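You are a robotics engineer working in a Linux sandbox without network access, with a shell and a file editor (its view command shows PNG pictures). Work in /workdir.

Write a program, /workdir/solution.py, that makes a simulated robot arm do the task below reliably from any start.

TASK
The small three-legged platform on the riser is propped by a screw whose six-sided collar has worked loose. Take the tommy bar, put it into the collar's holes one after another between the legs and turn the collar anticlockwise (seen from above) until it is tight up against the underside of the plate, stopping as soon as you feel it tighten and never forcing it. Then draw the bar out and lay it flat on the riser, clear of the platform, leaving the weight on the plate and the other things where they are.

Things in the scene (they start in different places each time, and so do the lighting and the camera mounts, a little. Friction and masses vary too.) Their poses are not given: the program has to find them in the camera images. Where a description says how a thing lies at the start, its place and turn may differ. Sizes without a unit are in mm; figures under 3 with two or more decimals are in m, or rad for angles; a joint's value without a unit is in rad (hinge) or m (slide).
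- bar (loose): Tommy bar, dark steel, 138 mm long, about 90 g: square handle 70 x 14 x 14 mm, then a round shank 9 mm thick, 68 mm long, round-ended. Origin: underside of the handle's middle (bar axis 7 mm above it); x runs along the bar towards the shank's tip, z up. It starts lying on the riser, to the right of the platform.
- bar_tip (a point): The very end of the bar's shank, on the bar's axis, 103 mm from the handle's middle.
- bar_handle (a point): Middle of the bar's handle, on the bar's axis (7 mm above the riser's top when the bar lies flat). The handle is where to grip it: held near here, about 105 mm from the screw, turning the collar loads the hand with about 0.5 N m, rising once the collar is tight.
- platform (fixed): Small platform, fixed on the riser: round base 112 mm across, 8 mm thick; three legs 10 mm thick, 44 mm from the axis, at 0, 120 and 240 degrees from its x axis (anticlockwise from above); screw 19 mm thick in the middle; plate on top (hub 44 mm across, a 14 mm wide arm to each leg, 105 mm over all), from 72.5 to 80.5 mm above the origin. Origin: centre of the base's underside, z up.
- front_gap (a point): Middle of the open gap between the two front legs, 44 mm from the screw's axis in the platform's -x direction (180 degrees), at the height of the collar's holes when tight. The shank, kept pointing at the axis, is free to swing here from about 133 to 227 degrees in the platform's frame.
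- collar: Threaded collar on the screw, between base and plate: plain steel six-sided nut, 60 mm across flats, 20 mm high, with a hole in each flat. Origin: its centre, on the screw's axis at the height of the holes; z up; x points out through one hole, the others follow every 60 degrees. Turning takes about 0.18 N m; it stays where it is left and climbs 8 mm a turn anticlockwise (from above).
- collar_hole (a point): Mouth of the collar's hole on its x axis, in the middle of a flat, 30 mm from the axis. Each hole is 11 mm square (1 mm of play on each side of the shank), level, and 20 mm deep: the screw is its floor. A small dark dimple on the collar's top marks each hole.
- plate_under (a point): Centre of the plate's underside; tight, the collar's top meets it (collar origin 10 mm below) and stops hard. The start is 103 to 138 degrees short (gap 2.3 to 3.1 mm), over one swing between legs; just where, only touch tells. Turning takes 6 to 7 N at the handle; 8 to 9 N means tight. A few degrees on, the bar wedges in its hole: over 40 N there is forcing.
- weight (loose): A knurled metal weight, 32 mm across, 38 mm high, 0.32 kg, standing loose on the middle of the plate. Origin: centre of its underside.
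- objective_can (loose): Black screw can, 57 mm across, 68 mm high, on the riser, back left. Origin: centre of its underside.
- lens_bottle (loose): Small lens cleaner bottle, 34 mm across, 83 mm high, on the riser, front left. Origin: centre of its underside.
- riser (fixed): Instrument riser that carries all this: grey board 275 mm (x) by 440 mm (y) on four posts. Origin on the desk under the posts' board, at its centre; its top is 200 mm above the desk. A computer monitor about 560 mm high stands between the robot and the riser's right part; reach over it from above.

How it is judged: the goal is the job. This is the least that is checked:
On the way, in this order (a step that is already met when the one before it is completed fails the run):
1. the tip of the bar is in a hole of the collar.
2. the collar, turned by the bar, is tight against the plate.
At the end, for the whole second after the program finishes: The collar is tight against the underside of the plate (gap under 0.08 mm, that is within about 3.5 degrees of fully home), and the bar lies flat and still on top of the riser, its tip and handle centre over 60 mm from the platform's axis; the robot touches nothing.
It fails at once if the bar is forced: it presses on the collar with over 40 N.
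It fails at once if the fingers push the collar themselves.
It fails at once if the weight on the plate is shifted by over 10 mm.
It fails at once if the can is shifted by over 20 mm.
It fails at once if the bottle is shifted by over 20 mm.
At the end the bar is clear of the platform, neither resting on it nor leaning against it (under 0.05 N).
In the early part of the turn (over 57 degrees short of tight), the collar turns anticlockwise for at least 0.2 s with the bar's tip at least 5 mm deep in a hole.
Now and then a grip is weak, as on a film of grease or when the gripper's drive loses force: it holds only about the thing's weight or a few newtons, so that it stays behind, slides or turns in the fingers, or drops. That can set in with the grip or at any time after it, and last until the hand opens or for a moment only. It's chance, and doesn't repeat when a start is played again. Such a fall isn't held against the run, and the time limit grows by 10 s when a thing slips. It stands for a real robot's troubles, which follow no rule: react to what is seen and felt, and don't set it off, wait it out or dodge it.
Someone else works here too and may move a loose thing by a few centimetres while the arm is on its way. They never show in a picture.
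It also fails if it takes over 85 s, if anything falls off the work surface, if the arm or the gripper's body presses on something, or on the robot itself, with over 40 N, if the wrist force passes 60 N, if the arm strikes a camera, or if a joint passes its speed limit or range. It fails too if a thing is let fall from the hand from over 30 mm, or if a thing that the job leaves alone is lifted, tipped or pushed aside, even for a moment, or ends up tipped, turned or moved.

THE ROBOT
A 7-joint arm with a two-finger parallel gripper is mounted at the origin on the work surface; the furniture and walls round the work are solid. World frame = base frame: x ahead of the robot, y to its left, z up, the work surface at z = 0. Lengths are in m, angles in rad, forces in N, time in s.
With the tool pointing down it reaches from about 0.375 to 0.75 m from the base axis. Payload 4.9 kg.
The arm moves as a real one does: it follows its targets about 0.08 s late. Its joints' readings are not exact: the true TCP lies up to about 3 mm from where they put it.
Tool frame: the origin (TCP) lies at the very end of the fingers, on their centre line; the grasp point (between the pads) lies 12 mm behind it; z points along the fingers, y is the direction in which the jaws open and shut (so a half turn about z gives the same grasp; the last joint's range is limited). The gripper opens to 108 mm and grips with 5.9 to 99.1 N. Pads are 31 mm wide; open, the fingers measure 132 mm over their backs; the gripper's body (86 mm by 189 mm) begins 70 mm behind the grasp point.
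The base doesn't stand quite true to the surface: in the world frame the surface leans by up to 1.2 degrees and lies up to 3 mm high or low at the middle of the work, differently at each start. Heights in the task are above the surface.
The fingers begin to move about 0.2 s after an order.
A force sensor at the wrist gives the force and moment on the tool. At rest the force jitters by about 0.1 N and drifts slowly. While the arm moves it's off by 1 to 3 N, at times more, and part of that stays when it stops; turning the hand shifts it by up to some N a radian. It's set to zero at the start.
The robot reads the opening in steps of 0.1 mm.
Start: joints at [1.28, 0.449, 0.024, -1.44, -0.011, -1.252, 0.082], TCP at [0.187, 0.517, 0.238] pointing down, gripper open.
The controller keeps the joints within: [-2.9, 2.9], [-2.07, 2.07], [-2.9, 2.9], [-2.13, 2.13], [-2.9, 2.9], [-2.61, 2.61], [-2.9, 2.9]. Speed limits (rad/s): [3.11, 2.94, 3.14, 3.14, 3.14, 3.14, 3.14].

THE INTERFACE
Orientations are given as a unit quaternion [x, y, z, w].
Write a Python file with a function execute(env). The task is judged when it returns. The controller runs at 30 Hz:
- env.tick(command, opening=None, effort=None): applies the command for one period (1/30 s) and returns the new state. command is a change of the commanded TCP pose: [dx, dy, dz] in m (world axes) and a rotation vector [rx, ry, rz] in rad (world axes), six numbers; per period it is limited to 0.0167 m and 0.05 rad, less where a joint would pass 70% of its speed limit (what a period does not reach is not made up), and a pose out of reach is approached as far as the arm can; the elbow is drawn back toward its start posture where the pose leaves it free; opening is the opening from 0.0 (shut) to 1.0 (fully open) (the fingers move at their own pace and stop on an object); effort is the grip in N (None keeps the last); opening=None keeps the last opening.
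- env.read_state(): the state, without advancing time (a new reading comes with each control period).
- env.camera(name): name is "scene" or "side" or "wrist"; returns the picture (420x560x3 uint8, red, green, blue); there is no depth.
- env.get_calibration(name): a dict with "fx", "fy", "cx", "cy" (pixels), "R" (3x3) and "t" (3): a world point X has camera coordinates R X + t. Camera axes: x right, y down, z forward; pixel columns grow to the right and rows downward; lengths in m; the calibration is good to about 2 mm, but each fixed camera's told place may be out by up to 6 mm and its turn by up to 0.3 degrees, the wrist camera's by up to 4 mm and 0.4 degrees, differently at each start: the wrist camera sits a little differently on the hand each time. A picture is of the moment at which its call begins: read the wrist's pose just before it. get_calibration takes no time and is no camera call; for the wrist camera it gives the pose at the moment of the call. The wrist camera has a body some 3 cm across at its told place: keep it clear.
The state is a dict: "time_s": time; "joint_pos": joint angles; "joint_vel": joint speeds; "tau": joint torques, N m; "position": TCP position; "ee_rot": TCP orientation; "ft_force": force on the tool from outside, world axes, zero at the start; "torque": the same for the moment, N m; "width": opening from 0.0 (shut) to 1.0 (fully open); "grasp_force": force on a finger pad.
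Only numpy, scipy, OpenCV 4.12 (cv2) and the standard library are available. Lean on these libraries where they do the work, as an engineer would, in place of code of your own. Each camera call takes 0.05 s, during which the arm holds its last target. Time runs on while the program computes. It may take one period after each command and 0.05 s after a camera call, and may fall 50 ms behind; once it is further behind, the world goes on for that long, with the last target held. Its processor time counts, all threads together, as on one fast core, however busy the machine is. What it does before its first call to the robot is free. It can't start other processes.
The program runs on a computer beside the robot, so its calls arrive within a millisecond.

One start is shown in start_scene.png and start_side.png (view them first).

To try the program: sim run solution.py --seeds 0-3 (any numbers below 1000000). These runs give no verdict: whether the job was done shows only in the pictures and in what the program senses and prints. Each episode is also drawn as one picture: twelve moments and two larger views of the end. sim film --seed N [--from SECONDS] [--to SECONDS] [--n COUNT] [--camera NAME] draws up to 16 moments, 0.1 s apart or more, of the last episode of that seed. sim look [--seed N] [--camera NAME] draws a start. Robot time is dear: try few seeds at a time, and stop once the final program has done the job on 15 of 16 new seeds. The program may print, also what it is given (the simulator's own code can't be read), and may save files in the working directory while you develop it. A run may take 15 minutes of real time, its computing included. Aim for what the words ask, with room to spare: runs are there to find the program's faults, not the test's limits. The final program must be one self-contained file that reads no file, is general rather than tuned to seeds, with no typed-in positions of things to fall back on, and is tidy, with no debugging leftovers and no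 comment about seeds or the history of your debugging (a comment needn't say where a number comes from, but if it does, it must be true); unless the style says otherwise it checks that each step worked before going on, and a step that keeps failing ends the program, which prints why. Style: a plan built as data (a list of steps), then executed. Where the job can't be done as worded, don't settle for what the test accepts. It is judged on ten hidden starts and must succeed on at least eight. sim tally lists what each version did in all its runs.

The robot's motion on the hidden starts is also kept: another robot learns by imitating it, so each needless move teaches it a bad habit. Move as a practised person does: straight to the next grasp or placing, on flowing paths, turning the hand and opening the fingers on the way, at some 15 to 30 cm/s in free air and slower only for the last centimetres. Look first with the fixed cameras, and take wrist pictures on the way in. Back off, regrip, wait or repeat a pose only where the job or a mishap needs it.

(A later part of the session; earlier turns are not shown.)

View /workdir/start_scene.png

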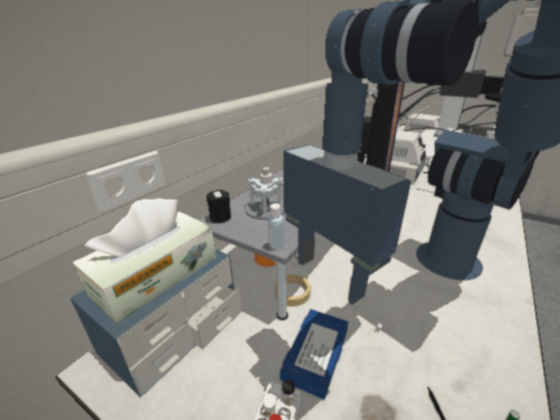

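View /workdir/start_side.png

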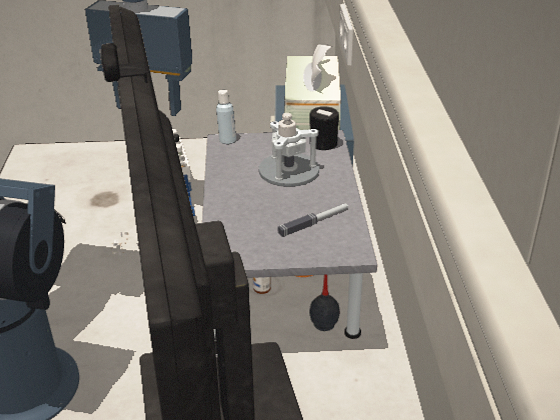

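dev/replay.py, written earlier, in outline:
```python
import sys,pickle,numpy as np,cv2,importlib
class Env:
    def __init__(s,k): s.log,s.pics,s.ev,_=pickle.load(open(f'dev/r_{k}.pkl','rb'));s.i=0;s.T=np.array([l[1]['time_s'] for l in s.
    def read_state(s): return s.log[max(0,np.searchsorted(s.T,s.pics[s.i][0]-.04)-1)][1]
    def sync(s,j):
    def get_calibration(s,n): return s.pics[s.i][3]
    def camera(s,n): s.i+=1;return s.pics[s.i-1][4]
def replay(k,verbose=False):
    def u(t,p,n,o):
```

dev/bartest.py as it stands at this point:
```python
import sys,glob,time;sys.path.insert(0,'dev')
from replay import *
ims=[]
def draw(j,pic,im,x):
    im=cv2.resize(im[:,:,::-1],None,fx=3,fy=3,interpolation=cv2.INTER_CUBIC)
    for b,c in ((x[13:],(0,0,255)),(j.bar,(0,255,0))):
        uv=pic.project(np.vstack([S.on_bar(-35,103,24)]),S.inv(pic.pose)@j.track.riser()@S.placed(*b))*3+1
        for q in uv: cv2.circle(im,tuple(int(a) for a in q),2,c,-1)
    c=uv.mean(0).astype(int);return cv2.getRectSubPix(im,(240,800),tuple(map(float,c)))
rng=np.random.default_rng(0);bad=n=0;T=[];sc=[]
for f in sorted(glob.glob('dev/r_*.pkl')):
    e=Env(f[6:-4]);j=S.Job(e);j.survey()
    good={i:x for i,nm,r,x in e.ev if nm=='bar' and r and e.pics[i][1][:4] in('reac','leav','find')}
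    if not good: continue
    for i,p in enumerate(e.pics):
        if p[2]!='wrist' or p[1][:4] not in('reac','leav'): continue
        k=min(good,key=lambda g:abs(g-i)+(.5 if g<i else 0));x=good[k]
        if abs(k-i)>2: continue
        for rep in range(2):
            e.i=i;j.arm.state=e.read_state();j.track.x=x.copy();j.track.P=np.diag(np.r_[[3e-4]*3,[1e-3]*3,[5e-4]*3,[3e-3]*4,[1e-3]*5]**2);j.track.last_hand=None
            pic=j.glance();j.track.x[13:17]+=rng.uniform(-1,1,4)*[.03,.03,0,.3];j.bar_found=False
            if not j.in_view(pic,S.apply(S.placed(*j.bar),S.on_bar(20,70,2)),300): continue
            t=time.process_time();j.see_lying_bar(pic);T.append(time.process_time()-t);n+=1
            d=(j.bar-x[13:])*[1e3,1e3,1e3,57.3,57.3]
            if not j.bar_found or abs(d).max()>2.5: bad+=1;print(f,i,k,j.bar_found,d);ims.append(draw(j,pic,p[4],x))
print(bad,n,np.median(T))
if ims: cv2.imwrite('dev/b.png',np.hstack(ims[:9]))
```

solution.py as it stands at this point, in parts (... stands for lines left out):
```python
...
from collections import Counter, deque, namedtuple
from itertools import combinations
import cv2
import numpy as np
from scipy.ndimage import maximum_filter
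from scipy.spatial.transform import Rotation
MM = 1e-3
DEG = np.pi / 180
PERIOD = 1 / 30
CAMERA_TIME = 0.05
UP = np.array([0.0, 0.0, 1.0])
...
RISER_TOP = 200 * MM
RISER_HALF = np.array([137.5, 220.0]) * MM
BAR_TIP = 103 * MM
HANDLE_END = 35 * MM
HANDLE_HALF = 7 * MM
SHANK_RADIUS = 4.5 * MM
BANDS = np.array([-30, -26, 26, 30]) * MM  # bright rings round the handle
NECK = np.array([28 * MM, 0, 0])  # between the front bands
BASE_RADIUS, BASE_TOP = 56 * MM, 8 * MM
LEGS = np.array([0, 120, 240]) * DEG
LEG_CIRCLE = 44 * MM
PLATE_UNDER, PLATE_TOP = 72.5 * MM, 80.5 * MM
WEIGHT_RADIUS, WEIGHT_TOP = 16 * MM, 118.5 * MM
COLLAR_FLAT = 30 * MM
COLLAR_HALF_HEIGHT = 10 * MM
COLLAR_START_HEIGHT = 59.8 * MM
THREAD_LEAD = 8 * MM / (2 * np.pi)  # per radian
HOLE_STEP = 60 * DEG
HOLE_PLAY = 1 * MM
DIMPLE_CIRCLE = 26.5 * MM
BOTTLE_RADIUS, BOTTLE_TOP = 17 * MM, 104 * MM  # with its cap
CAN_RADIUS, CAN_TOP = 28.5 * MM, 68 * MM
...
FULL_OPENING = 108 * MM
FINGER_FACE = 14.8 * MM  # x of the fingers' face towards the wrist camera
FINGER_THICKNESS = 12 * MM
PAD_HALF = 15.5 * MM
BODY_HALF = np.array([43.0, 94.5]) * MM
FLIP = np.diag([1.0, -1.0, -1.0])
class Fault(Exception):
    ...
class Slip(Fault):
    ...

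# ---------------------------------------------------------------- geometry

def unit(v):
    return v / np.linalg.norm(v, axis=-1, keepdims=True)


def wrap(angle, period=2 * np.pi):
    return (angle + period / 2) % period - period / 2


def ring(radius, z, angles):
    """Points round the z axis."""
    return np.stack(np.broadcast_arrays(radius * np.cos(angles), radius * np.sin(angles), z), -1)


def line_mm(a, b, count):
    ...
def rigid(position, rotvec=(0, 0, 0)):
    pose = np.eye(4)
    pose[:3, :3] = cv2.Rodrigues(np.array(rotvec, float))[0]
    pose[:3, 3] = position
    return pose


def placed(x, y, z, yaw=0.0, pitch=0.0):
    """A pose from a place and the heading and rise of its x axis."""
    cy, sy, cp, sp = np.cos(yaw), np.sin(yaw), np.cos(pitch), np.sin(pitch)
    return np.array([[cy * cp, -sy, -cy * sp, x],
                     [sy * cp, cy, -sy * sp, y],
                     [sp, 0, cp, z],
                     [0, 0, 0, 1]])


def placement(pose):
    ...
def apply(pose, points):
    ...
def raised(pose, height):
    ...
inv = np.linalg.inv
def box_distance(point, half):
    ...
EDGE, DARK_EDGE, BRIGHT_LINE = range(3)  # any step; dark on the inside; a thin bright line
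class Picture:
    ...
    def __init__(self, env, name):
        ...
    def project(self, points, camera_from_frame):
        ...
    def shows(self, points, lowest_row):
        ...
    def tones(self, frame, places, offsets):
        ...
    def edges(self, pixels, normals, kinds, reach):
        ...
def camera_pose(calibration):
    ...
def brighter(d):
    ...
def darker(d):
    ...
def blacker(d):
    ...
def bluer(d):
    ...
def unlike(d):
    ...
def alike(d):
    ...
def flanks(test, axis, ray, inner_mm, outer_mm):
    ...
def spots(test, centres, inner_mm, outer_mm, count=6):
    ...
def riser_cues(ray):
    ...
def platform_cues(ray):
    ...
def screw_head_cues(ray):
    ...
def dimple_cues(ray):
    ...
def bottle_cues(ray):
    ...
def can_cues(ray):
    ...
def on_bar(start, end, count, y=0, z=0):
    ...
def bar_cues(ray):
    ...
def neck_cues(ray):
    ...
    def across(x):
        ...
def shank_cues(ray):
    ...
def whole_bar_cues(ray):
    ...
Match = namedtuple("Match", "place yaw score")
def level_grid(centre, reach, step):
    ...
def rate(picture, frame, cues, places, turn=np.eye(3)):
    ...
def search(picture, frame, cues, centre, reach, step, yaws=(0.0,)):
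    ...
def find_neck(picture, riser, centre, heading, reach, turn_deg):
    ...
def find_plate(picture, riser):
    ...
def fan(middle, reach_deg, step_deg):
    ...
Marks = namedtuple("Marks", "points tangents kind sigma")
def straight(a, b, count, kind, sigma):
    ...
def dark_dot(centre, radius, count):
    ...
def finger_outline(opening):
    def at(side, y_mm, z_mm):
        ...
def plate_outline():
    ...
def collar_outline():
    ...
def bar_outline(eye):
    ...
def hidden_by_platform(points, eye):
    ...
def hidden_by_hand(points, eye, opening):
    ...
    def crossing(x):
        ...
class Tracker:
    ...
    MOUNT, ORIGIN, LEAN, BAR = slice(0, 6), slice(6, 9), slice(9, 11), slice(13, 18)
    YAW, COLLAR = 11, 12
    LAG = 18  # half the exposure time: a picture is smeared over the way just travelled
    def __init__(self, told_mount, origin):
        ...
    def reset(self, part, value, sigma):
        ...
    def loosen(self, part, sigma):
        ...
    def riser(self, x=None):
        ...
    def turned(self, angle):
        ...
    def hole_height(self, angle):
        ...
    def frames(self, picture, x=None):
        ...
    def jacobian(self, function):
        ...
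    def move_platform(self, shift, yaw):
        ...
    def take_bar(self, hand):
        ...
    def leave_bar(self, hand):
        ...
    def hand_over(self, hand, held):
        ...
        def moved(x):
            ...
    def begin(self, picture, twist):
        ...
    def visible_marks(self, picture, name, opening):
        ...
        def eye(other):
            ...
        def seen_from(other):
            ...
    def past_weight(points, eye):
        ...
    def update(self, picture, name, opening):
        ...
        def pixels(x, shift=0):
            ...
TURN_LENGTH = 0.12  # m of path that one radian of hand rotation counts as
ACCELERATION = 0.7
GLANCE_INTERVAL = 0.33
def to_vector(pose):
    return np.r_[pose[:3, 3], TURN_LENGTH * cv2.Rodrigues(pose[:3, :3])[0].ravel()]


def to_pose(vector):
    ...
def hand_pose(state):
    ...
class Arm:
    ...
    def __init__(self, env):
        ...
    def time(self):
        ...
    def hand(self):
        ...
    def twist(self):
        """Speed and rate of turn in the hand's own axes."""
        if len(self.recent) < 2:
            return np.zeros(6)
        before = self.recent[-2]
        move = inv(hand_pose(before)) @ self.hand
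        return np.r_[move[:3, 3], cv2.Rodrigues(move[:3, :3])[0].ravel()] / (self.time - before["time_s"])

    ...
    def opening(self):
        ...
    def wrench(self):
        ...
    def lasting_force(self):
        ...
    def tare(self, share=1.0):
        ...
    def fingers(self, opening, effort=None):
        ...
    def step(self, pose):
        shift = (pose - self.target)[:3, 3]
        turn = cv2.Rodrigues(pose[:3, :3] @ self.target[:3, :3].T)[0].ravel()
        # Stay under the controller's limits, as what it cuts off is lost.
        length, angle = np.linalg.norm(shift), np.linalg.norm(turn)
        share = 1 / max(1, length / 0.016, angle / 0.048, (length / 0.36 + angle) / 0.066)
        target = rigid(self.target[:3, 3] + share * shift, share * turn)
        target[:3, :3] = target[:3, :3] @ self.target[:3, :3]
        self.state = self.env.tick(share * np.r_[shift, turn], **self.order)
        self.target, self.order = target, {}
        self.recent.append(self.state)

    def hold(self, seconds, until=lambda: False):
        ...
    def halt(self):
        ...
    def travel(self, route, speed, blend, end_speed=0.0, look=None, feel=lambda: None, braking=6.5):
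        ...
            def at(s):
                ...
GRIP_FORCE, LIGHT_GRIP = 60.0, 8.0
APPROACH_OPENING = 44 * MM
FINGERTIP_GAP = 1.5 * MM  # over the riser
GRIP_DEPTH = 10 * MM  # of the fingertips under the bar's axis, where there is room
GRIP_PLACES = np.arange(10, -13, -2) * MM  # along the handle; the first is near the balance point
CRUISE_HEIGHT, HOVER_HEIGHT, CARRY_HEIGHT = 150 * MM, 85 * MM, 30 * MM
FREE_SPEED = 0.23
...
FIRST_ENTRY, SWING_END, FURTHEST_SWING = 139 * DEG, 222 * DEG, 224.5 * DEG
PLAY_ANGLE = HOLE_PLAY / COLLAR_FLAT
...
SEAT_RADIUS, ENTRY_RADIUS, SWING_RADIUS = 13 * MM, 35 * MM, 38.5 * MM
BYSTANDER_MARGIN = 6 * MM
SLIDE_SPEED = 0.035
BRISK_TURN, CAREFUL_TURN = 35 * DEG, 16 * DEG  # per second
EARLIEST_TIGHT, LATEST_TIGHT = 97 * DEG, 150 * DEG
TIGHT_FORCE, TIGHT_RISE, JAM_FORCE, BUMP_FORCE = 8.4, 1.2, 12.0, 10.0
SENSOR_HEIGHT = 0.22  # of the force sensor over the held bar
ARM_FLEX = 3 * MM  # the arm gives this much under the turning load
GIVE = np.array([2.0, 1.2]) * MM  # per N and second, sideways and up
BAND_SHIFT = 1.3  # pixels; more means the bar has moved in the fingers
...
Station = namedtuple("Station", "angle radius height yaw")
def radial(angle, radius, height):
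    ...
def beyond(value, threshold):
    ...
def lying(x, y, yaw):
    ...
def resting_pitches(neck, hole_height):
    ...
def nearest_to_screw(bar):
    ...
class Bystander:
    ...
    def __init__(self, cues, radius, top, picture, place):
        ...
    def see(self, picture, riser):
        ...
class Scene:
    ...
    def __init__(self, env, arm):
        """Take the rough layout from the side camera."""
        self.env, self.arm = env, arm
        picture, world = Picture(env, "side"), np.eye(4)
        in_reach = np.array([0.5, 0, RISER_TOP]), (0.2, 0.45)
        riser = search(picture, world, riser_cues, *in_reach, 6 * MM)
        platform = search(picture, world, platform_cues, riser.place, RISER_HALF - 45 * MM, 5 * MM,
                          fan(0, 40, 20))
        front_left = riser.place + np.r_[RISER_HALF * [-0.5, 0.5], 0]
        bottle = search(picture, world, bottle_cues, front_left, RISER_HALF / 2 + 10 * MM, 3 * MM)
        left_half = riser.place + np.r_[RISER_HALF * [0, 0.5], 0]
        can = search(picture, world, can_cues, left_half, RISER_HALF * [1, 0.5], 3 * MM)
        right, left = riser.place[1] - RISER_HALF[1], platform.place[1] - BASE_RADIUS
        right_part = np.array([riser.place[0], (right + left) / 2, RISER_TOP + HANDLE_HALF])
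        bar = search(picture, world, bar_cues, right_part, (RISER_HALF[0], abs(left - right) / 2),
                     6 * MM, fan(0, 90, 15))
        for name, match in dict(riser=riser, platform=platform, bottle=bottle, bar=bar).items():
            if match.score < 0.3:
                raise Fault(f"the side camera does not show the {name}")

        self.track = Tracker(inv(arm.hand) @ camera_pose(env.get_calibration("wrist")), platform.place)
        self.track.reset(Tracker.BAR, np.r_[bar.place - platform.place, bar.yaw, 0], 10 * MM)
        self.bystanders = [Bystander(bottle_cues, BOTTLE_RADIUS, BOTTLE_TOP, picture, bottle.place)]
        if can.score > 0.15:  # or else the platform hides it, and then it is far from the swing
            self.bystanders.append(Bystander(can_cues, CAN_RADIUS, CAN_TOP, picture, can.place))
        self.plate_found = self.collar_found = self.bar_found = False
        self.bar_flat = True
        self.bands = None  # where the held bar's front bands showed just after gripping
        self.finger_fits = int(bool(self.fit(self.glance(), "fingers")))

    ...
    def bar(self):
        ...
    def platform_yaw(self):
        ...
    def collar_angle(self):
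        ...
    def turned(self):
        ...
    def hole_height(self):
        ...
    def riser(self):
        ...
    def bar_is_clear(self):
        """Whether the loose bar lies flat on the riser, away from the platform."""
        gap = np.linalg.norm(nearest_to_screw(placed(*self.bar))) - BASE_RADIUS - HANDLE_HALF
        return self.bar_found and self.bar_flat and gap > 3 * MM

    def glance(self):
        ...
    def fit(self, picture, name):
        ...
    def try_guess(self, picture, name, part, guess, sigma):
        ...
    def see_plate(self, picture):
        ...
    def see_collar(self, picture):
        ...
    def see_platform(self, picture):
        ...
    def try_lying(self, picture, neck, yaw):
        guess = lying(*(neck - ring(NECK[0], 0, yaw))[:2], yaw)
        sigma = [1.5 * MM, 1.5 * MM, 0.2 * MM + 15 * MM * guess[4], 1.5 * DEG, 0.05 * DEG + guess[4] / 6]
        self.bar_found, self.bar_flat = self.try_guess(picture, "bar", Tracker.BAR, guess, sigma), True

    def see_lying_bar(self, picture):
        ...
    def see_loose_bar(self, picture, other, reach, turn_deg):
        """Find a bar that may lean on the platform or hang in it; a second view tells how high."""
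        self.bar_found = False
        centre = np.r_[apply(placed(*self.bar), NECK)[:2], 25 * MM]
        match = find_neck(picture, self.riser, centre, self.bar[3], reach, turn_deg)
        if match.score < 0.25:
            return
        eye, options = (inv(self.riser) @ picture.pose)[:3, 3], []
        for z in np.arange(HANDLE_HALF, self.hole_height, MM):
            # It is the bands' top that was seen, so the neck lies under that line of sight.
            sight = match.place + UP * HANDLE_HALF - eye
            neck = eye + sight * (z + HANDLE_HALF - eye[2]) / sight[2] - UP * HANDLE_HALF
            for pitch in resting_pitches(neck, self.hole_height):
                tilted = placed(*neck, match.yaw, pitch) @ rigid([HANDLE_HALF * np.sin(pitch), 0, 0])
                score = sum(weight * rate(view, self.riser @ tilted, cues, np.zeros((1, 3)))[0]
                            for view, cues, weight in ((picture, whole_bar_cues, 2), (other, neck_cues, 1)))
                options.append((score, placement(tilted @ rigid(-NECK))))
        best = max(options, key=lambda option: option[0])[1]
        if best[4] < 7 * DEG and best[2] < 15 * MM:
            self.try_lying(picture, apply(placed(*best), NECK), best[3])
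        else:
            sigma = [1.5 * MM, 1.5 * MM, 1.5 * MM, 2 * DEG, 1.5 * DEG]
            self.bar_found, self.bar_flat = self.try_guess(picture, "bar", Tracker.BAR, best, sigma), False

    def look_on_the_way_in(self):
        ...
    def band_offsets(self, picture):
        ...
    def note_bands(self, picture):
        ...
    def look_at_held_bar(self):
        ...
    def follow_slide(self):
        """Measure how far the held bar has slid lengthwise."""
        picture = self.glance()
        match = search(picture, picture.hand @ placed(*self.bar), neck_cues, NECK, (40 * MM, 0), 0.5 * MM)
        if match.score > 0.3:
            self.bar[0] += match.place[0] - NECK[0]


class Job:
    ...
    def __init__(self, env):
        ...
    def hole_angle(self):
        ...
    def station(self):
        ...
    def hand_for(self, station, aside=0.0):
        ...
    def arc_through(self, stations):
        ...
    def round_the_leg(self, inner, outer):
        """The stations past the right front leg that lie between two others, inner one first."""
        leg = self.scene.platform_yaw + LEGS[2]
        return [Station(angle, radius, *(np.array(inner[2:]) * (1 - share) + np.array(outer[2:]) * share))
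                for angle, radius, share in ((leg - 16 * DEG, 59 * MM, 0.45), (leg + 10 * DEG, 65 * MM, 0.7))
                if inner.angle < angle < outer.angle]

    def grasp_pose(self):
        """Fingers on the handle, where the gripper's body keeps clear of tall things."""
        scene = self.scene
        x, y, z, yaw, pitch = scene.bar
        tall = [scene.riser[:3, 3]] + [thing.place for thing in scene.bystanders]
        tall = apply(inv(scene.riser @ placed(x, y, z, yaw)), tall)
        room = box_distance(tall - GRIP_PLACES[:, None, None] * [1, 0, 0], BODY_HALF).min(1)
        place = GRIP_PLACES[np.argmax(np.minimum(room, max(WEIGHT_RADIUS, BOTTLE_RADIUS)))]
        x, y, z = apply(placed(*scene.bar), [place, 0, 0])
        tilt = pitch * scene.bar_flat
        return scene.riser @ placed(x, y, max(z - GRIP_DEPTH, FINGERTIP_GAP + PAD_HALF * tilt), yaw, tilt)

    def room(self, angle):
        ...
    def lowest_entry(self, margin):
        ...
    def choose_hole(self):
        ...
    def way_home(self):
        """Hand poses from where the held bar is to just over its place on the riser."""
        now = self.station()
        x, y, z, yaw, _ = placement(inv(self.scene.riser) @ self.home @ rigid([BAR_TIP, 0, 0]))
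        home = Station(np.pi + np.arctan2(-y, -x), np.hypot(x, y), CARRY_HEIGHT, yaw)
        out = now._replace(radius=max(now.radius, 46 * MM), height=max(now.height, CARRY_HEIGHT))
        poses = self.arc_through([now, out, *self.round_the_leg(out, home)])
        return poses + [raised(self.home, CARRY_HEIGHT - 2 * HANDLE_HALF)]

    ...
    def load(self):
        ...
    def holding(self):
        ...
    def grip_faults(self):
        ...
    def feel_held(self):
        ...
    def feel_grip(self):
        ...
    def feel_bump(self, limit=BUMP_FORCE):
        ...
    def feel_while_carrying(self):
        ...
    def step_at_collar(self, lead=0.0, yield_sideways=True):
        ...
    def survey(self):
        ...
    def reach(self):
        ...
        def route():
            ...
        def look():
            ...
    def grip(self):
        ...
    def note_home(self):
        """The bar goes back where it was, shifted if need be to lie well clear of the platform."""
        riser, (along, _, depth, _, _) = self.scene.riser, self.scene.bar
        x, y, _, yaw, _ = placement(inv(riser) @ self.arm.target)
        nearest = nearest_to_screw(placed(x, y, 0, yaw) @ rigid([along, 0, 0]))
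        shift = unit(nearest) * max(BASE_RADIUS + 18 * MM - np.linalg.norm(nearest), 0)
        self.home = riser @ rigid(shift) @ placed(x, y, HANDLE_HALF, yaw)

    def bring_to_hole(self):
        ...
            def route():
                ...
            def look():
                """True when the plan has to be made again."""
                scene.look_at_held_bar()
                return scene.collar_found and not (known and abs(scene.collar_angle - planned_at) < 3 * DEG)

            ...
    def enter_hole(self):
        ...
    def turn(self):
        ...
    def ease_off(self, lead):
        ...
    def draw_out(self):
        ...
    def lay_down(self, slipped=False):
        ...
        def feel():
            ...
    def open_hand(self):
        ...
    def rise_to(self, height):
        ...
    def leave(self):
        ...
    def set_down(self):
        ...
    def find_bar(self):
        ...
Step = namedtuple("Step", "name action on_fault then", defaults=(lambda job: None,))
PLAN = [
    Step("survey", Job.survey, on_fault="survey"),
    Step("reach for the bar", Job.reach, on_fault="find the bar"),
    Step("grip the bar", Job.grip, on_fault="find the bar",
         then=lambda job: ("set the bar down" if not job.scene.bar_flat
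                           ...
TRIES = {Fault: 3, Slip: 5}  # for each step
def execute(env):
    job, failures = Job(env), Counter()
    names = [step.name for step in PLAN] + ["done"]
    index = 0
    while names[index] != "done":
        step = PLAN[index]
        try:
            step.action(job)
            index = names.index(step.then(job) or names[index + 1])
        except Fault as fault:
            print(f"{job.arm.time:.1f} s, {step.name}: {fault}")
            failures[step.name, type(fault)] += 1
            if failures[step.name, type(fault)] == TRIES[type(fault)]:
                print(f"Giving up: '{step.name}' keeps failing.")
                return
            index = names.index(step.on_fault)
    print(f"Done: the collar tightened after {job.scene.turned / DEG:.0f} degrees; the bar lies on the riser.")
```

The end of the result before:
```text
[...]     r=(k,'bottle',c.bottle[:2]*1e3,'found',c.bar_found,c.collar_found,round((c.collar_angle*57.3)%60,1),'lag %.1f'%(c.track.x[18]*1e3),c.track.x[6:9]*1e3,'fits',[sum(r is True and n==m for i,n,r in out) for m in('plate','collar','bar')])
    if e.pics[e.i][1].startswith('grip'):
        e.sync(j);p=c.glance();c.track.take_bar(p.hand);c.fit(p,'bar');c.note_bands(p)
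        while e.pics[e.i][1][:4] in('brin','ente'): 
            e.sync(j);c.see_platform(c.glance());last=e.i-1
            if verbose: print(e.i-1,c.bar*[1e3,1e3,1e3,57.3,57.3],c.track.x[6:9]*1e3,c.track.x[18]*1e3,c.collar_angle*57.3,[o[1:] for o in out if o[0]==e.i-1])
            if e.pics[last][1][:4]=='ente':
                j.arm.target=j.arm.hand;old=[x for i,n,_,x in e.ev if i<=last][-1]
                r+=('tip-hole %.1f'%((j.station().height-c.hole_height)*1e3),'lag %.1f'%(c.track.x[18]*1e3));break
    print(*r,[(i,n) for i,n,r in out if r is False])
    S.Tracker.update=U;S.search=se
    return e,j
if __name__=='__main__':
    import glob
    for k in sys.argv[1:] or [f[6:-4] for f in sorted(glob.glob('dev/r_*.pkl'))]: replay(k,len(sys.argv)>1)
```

```bash
cd /workdir && cat > dev/can2.py <<'E'
import sys;sys.path.insert(0,'dev');sys.path.insert(0,'.')
from replay import *
import glob
ims=[]
for f in sorted(glob.glob('dev/r_*.pkl')):
    k=f[6:-4];e=Env(k);j=S.Job(e);j.survey();c=j.scene;hist=[[(b.place[:2]*1e3).round() for b in c.bystanders]]
    G=c.glance;ps=[]
    def g():
        p=G();ps.append((p,e.pics[e.i-1][4]));return p
    c.glance=g;best=None
    while e.pics[e.i][1].startswith('reach'):
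        e.sync(j);s0=c.bystanders[-1].scores.copy();c.look_on_the_way_in();hist.append([(b.place[:2]*1e3).round() for b in c.bystanders])
        if (s0!=c.bystanders[-1].scores).any(): best=ps[-1]
    print(k,[tuple(map(int,h[-1])) for h in hist] if len(c.bystanders)>1 else 'no can')
    if best is None: best=ps[2]
    p,im=best;im=im[:300,:,::-1].copy()
    for b in c.bystanders:
        foot=S.apply(S.inv(c.riser),b.place)*[1,1,0]
        for z in (0,b.top):
            for q in p.project(foot+S.ring(b.radius,z,np.linspace(0,6.28,24)),S.inv(p.pose)@c.riser): cv2.circle(im,tuple(map(int,q)),1,(0,255,255))
    ims.append(cv2.putText(im,k,(5,15),0,.5,(0,255,255)))
ims+=[ims[0]*0]*(-len(ims)%4)
cv2.imwrite('dev/c.png',np.vstack([np.hstack(ims[i:i+4]) for i in range(0,len(ims),4)]))
E
python3 dev/can2.py
```

View /workdir/dev/c.png

```text
4149349 [(523, 444), (523, 444), (523, 444), (523, 444), (523, 444), (523, 444), (523, 444), (523, 444), (523, 444), (523, 444)]
4215090 [(538, 450), (538, 450), (538, 450), (538, 450), (538, 450), (538, 450), (538, 450), (538, 450), (538, 450)]
4247135 [(535, 429), (535, 429), (535, 429), (535, 429), (535, 429), (535, 429), (535, 429), (535, 429), (535, 429), (535, 429)]
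4291396 no can
4305810 [(496, 414), (496, 414), (496, 414), (496, 414), (496, 414), (496, 414), (496, 414), (496, 414), (496, 414)]
4307066 [(538, 441), (538, 441), (538, 441), (538, 441), (538, 441), (538, 441), (538, 441), (538, 441), (538, 441)]
4308590 [(547, 432), (547, 432), (547, 432), (547, 432), (547, 432), (547, 432), (547, 432), (547, 432), (547, 432)]
4358156 [(532, 432), (532, 432), (532, 432), (532, 432), (532, 432), (532, 432), (532, 432), (532, 432), (532, 432)]
4379525 [(538, 420), (538, 420), (538, 420), (538, 420), (538, 420), (538, 420), (538, 420), (538, 420), (538, 420), (538, 420)]
4392474 [(514, 402), (514, 402), (514, 402), (514, 402), (514, 402), (514, 402), (514, 402), (514, 402), (514, 402)]
4410369 no can
4422867 [(538, 414), (538, 414), (538, 414), (538, 414), (538, 414), (538, 414), (538, 414), (538, 414), (538, 414)]
4423507 [(535, 423), (535, 423), (535, 423), (535, 423), (535, 423), (535, 423), (535, 423), (535, 423), (535, 423), (535, 423)]
4437815 [(418, 408), (418, 408), (418, 408), (418, 422), (416, 422), (416, 422), (416, 422), (416, 422), (416, 422), (416, 422)]
```

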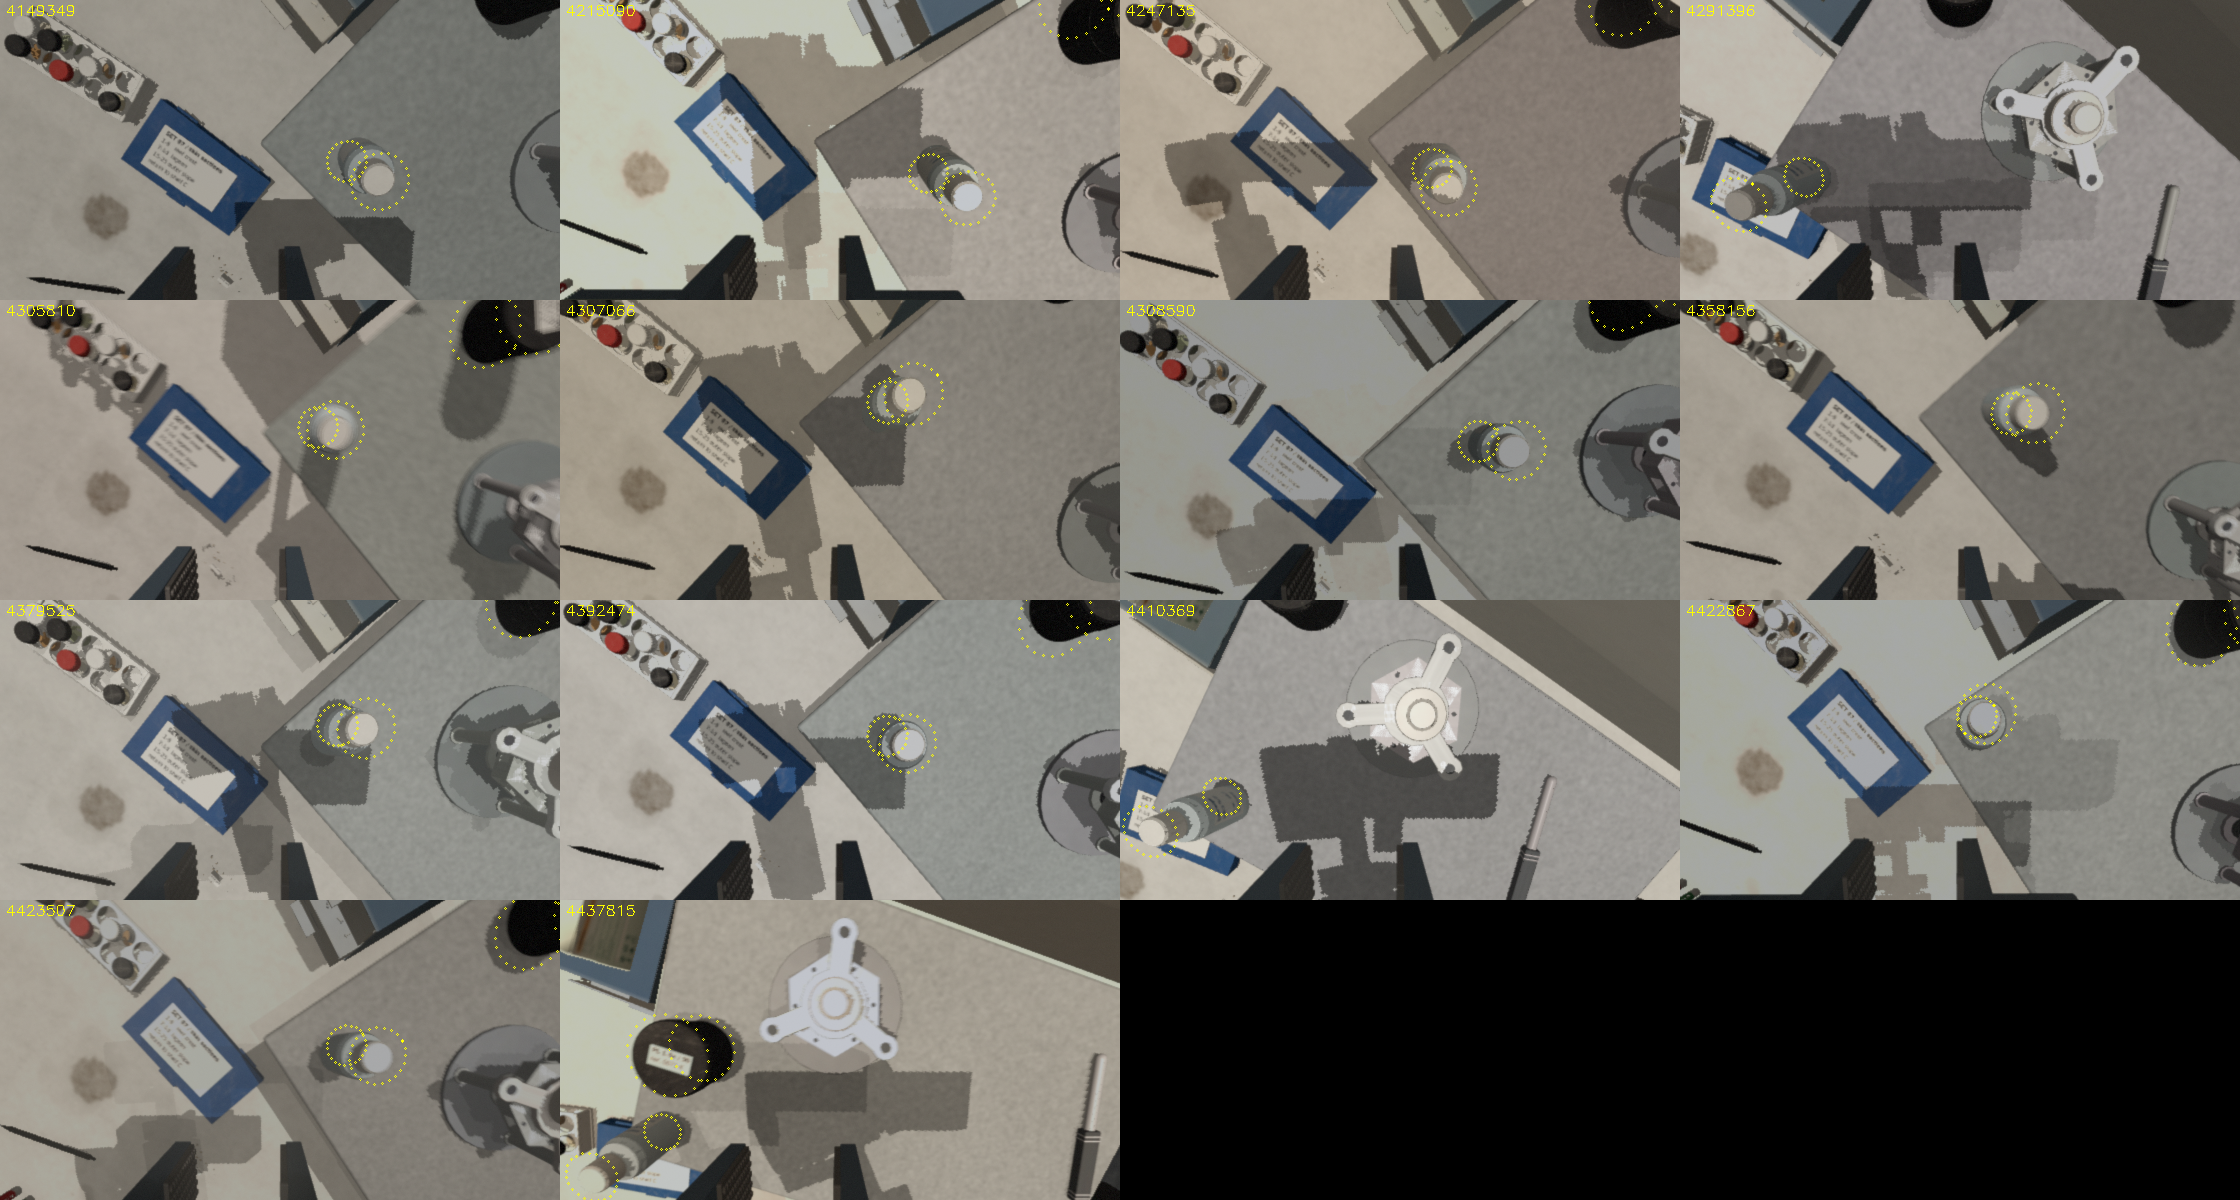

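```bash
cd /workdir && python3 - <<'E'
import ast,re
s=open('solution.py').read()
t=ast.parse(s)
names=set()
for n in ast.walk(t):
    if isinstance(n,(ast.FunctionDef,ast.ClassDef)): names.add(n.name)
    if isinstance(n,ast.Name) and isinstance(n.ctx,ast.Store): names.add(n.id)
    if isinstance(n,ast.Attribute) and isinstance(n.ctx,ast.Store): names.add(n.attr)
    if isinstance(n,ast.alias): names.add(n.asname or n.name)
print([n for n in names if len(re.findall(r'\b'+n+r'\b',s))<2])
for f in ast.walk(t):
    if isinstance(f,ast.FunctionDef):
        st={n.id for n in ast.walk(f) if isinstance(n,ast.Name) and isinstance(n.ctx,ast.Store)}|{a.arg for a in f.args.args}
        ld={n.id for n in ast.walk(f) if isinstance(n,ast.Name) and isinstance(n.ctx,ast.Load)}
        if st-ld-{'_','self'}: print(f.name,st-ld-{'_','self'})
for i,l in enumerate(s.split('\n')):
    if len(l)>105: print(i+1,len(l))
E
mk(){ (cat dev/rec.py; echo "CASES=$1"; cat dev/inj_tail.py) > dev/inj.py; }; mk "{4437815:('bring',2,.5,'drop'),4308590:('lay',1,.35,'drop'),4410369:('enter',1,.55,'drop')}"; for s in 8 6 3; do sim run dev/inj.py --seeds $s | grep -v drawn; done
```

```text
['wrap', 'execute']
screw_head_cues {'ray'}
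dimple_cues {'ray'}
neck_cues {'ray'}
way_home {'z'}
note_home {'depth'}
689 106
994 108
1001 107
1039 106
1084 106
1085 109
1098 106
1259 108
1472 111
seed 8: ran (27.51 s, 0.53 s of it while the program computed)
  peaks (forces smoothed over 0.04 s; joint_speed as a share of its limit): {'wrist_N': 9.03, 'joint_speed': 0.55}; upsets: ['bar was moved 16 mm at 2.6 s']
  printed:
      0.0 survey 
      3.9 reach  plat [485. 321. 203.] yaw 10 bottle [array([330., 439.]), array([415., 419.])] bar [ -52.1 -248.8    7.    18.    -0. ]
      4.4 grip   [-9.9 -0.   5.1  0.  -0. ]
      6.3 bring  hole 159 room 39
      7.0 enter  max [0.7 0.2 0.6] give [0. 0.]
      9.4 turn   med 6.9 max [2.5 7.1 1.7] turned 61
      9.9 draw   max [1.4 0.2 0.7] give [ 0.  -0.1] collar-bar 0.5 found True
          inject drop 10.46
     10.8 bring  hole 160 room 39
    10.8 s, bring it to a hole: the grip has gone weak
     11.2 set    maxF [1.3 0.6 0.5]
    11.2 s, set the bar down: the bar has left the fingers
     12.6 find   flat True [-146.5   30.4    8.4  -13.1    2.4]
     13.9 reach  plat [486. 322. 203.] yaw 10 bottle [array([330., 439.]), array([415., 422.])] bar [-146.5   30.4    8.1  -13.1    2.5]
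     14.4 grip   [-9.6  0.2  6.   0.1  0. ]
     15.1 bring  hole 160 room 42
     15.8 enter  max [0.8 0.2 0.7] give [0. 0.]
     18.9 turn   med 6.9 max [2.6 7.2 1.4] turned 121
     19.5 draw   max [1.6 0.3 0.8] give [ 0. -0.] collar-bar 1.5 found True
     20.8 bring  hole 160 room 43
     21.5 enter  max [0.6 0.1 0.7] give [0. 0.]
     22.4 turn   med 7.0 max [1.2 9.4 3.6] turned 126 TIGHT
     22.9 draw   max [1.  1.1 2.8] give [ 0.  -0.2] collar-bar 0.7 found True
     25.2 lay    maxF [2.2 1.2 1.7]
     26.1 leave  
    Done: the collar tightened after 124 degrees; the bar lies on the riser.
    key 4437815 lag 3.8 bands max 0.37 misfits [(8, 'bar')]
1 run
seed 6: ran (23.7 s, 0.7 s of it while the program computed)
  peaks (forces smoothed over 0.04 s; joint_speed as a share of its limit): {'wrist_N': 8.99, 'joint_speed': 0.54}
  printed:
      0.0 survey 
      3.6 reach  plat [489. 312. 206.] yaw 0 bottle [array([387., 415.]), array([547., 432.])] bar [ -70.3 -207.8    7.    37.1   -0. ]
      4.1 grip   [-9.9 -0.1  5.1  0.  -0. ]
      5.9 bring  hole 175 room 56
      6.6 enter  max [0.6 0.2 0.8] give [0. 0.]
      8.5 turn   med 7.0 max [1.8 7.1 1.4] turned 46
      9.1 draw   max [1.1 0.2 0.7] give [ 0. -0.] collar-bar 0.8 found True
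     10.4 bring  hole 160 room 24
     11.1 enter  max [1.1 0.2 0.8] give [0. 0.]
     13.7 turn   med 6.9 max [2.1 7.2 1.5] turned 105
     14.3 draw   max [1.3 0.2 0.8] give [ 0. -0.] collar-bar 0.5 found True
     15.6 bring  hole 159 room 23
     16.3 enter  max [0.7 0.2 0.8] give [0. 0.]
     17.6 turn   med 6.9 max [1.4 9.5 2.3] turned 119 TIGHT
     18.2 draw   max [1.1 1.  2.2] give [ 0.  -0.2] collar-bar 0.2 found True
          inject drop 18.57
     19.3 lay    maxF [1.8 1.1 1.7]
    19.3 s, lay the bar down: the bar has moved in the fingers
     19.4 set    maxF [0.  0.5 0.2]
     21.9 find   flat True [-137.6  -88.5    7.    10.9   -0. ]
     21.9 leave  
    Done: the collar tightened after 116 degrees; the bar lies on the riser.
    key 4308590 lag 0.3 bands max inf misfits [(35, 'bar')]
1 run
seed 3: ran (27.43 s, 0.43 s of it while the program computed)
  peaks (forces smoothed over 0.04 s; joint_speed as a share of its limit): {'wrist_N': 9.6, 'joint_speed': 0.55}; upsets: ['bar was moved 25 mm at 1.6 s']
  printed:
      0.0 survey 
      3.6 reach  plat [497. 310. 202.] yaw 5 bottle [array([342., 413.])] bar [ -74.6 -171.8    7.    21.8   -0. ]
      4.1 grip   [-10.   -0.1   5.2   0.   -0. ]
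      5.5 bring  hole 175 room 66
          inject drop 6.05
      6.2 enter  max [0.6 0.1 1. ] give [0. 0.]
      6.5 turn   med -0.1 max [0.3 0.2 1.3] turned 0
    6.5 s, turn the collar: the grip has gone weak
      6.8 set    maxF [0.8 0.2 1.3]
    6.8 s, set the bar down: the bar has left the fingers
      8.1 find   flat True [-135.3   -0.1    8.6   -0.3    2.8]
      9.2 reach  plat [499. 311. 202.] yaw 5 bottle [array([342., 413.])] bar [-135.2    0.     8.6   -0.3    2.8]
      9.8 grip   [-9.7 -0.   6.3 -0.  -0. ]
     10.4 bring  hole 175 room 66
     11.2 enter  max [0.6 0.1 0.8] give [0. 0.]
     13.1 turn   med 6.9 max [1.5 7.  1.3] turned 46
     13.7 draw   max [0.7 0.2 0.8] give [ 0. -0.] collar-bar 0.1 found True
     14.9 bring  hole 159 room 32
     15.7 enter  max [1.  0.1 1.4] give [0. 0.]
     18.3 turn   med 6.9 max [1.8 7.1 2. ] turned 106
     18.9 draw   max [1.8 0.2 1. ] give [ 0. -0.] collar-bar 0.5 found True
     20.2 bring  hole 159 room 33
     20.9 enter  max [0.9 0.2 1. ] give [0. 0.]
     22.7 turn   med 6.9 max [ 1.4 10.1  1.1] turned 126 TIGHT
     23.3 draw   max [1.5 0.8 1.1] give [0. 0.] collar-bar 0.4 found True
     25.2 lay    maxF [1.6 1.2 0.9]
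     26.0 leave  
    Done: the collar tightened after 123 degrees; the bar lies on the riser.
    key 4410369 lag 0.4 bands max 0.12 misfits []
1 run
```

```bash
cd /workdir && python3 - <<'E'
s=open('solution.py').read()
def rep(a,b,n=1):
    global s
    assert s.count(a)==n,(a,s.count(a))
    s=s.replace(a,b)
rep('''def wrap(angle, period=2 * np.pi):
    return (angle + period / 2) % period - period / 2


''','')
rep('''        """Whether the loose bar lies flat on the riser, away from the platform."""
        gap = np.linalg.norm(nearest_to_screw(placed(*self.bar))) - BASE_RADIUS - HANDLE_HALF
        return self.bar_found and self.bar_flat and gap > 3 * MM
''','''        """Whether the loose bar lies flat on the riser, away from the platform and the front edge."""
        gap = np.linalg.norm(nearest_to_screw(placed(*self.bar))) - BASE_RADIUS - HANDLE_HALF
        inboard = apply(self.riser, self.bar[:3])[0] - self.front_edge
        return self.bar_found and self.bar_flat and gap > 3 * MM and inboard > 15 * MM
''')
rep('''        self.plate_found = self.collar_found = self.bar_found = False
''','''        self.front_edge = riser.place[0] - RISER_HALF[0]
        self.plate_found = self.collar_found = self.bar_found = False
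''')
rep("x, y, z, yaw, _ = placement(inv(self.scene.riser) @ self.home","x, y, _, yaw, _ = placement(inv(self.scene.riser) @ self.home")
rep("riser, (along, _, depth, _, _) = self.scene.riser, self.scene.bar","riser, along = self.scene.riser, self.scene.bar[0]")
rep('''        return np.r_[move[:3, 3], cv2.Rodrigues(move[:3, :3])[0].ravel()] / (self.time - before["time_s"])
''','''        return np.r_[move[:3, 3], rotation_vector(move)] / (self.time - before["time_s"])
''')
rep("TURN_LENGTH * cv2.Rodrigues(pose[:3, :3])[0].ravel()]","TURN_LENGTH * rotation_vector(pose)]")
rep("turn = cv2.Rodrigues(pose[:3, :3] @ self.target[:3, :3].T)[0].ravel()","turn = rotation_vector(pose[:3, :3] @ self.target[:3, :3].T)")
rep('''def placed(x, y''','''def rotation_vector(pose):
    return cv2.Rodrigues(pose[:3, :3])[0].ravel()


def placed(x, y''')
rep('''                score = sum(weight * rate(view, self.riser @ tilted, cues, np.zeros((1, 3)))[0]
                            for view, cues, weight in ((picture, whole_bar_cues, 2), (other, neck_cues, 1)))
''','''                views = (picture, whole_bar_cues, 2), (other, neck_cues, 1)
                score = sum(weight * rate(view, self.riser @ tilted, cues, np.zeros((1, 3)))[0]
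                            for view, cues, weight in views)
''')
rep('''            self.bar_found, self.bar_flat = self.try_guess(picture, "bar", Tracker.BAR, best, sigma), False
''','''            self.bar_found = self.try_guess(picture, "bar", Tracker.BAR, best, sigma)
            self.bar_flat = False
''')
rep('''        self.bar_found, self.bar_flat = self.try_guess(picture, "bar", Tracker.BAR, guess, sigma), True
''','''        self.bar_found = self.try_guess(picture, "bar", Tracker.BAR, guess, sigma)
        self.bar_flat = True
''')
rep('''        match = search(picture, picture.hand @ placed(*self.bar), neck_cues, NECK, (40 * MM, 0), 0.5 * MM)
''','''        frame = picture.hand @ placed(*self.bar)
        match = search(picture, frame, neck_cues, NECK, (40 * MM, 0), 0.5 * MM)
''')
rep('''        return [Station(angle, radius, *(np.array(inner[2:]) * (1 - share) + np.array(outer[2:]) * share))
                for angle, radius, share in ((leg - 16 * DEG, 59 * MM, 0.45), (leg + 10 * DEG, 65 * MM, 0.7))
                if inner.angle < angle < outer.angle]
''','''        passes = (leg - 16 * DEG, 59 * MM, 0.45), (leg + 10 * DEG, 65 * MM, 0.7)
        return [Station(angle, radius, *np.average([inner, outer], 0, [1 - share, share])[2:])
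                for angle, radius, share in passes if inner.angle < angle < outer.angle]
''')
rep('''        return scene.riser @ placed(x, y, max(z - GRIP_DEPTH, FINGERTIP_GAP + PAD_HALF * tilt), yaw, tilt)
''','''        lowest = FINGERTIP_GAP + PAD_HALF * tilt
        return scene.riser @ placed(x, y, max(z - GRIP_DEPTH, lowest), yaw, tilt)
''')
rep('''                return scene.collar_found and not (known and abs(scene.collar_angle - planned_at) < 3 * DEG)
''','''                as_planned = known and abs(scene.collar_angle - planned_at) < 3 * DEG
                return scene.collar_found and not as_planned
''')
rep('''    print(f"Done: the collar tightened after {job.scene.turned / DEG:.0f} degrees; the bar lies on the riser.")''',
'''    print(f"Done: the collar turned under {job.turning_force:.1f} N and came tight after "
          f"{job.scene.turned / DEG:.0f} degrees; the bar lies on the riser.")''')
open('solution.py','w').write(s)
E
awk 'length>105{print FNR": "length}' solution.py; tail -c 200 solution.py; python3 -c "
import solution as S
print(S.np.average([S.Station(1,2,3,4),S.Station(2,3,5,8)],0,[.25,.75]))"; python3 dev/can2.py | head -3; sim run solution.py --seeds 100-103
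```

```text
 = names.index(step.on_fault)
    print(f"Done: the collar turned under {job.turning_force:.1f} N and came tight after "
          f"{job.scene.turned / DEG:.0f} degrees; the bar lies on the riser.")
[1.75 2.75 4.5  7.  ]
4149349 [(523, 444), (523, 444), (523, 444), (523, 444), (523, 444), (523, 444), (523, 444), (523, 444), (523, 444), (523, 444)]
4215090 [(538, 450), (538, 450), (538, 450), (538, 450), (538, 450), (538, 450), (538, 450), (538, 450), (538, 450)]
4247135 [(535, 429), (535, 429), (535, 429), (535, 429), (535, 429), (535, 429), (535, 429), (535, 429), (535, 429), (535, 429)]
seed 100: ran (23.47 s)
  peaks (forces smoothed over 0.04 s; joint_speed as a share of its limit): {'wrist_N': 8.89, 'joint_speed': 0.54}
  printed:
    Done: the collar turned under 6.9 N and came tight after 117 degrees; the bar lies on the riser.
seed 101: ran (19.02 s)
  peaks (forces smoothed over 0.04 s; joint_speed as a share of its limit): {'wrist_N': 10.74, 'joint_speed': 0.57}
  printed:
    Done: the collar turned under 6.9 N and came tight after 106 degrees; the bar lies on the riser.
seed 102: ran (19.87 s)
  peaks (forces smoothed over 0.04 s; joint_speed as a share of its limit): {'wrist_N': 9.42, 'joint_speed': 0.54}; upsets: ['bar was moved 26 mm at 2.0 s']
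  printed:
    Done: the collar turned under 6.9 N and came tight after 122 degrees; the bar lies on the riser.
seed 103: ran (24.23 s)
  peaks (forces smoothed over 0.04 s; joint_speed as a share of its limit): {'wrist_N': 9.15, 'joint_speed': 0.57}; upsets: ['bar was moved 18 mm at 1.9 s']
  printed:
    Done: the collar turned under 7.0 N and came tight after 134 degrees; the bar lies on the riser.
seed 100 drawn, picture: /workdir/pics/film_52_100.png
seed 101 drawn, picture: /workdir/pics/film_52_101.png
seed 102 drawn, picture: /workdir/pics/film_52_102.png
seed 103 drawn, picture: /workdir/pics/film_52_103.png
4 run
```

View /workdir/pics/film_52_100.png

View /workdir/pics/film_52_101.png

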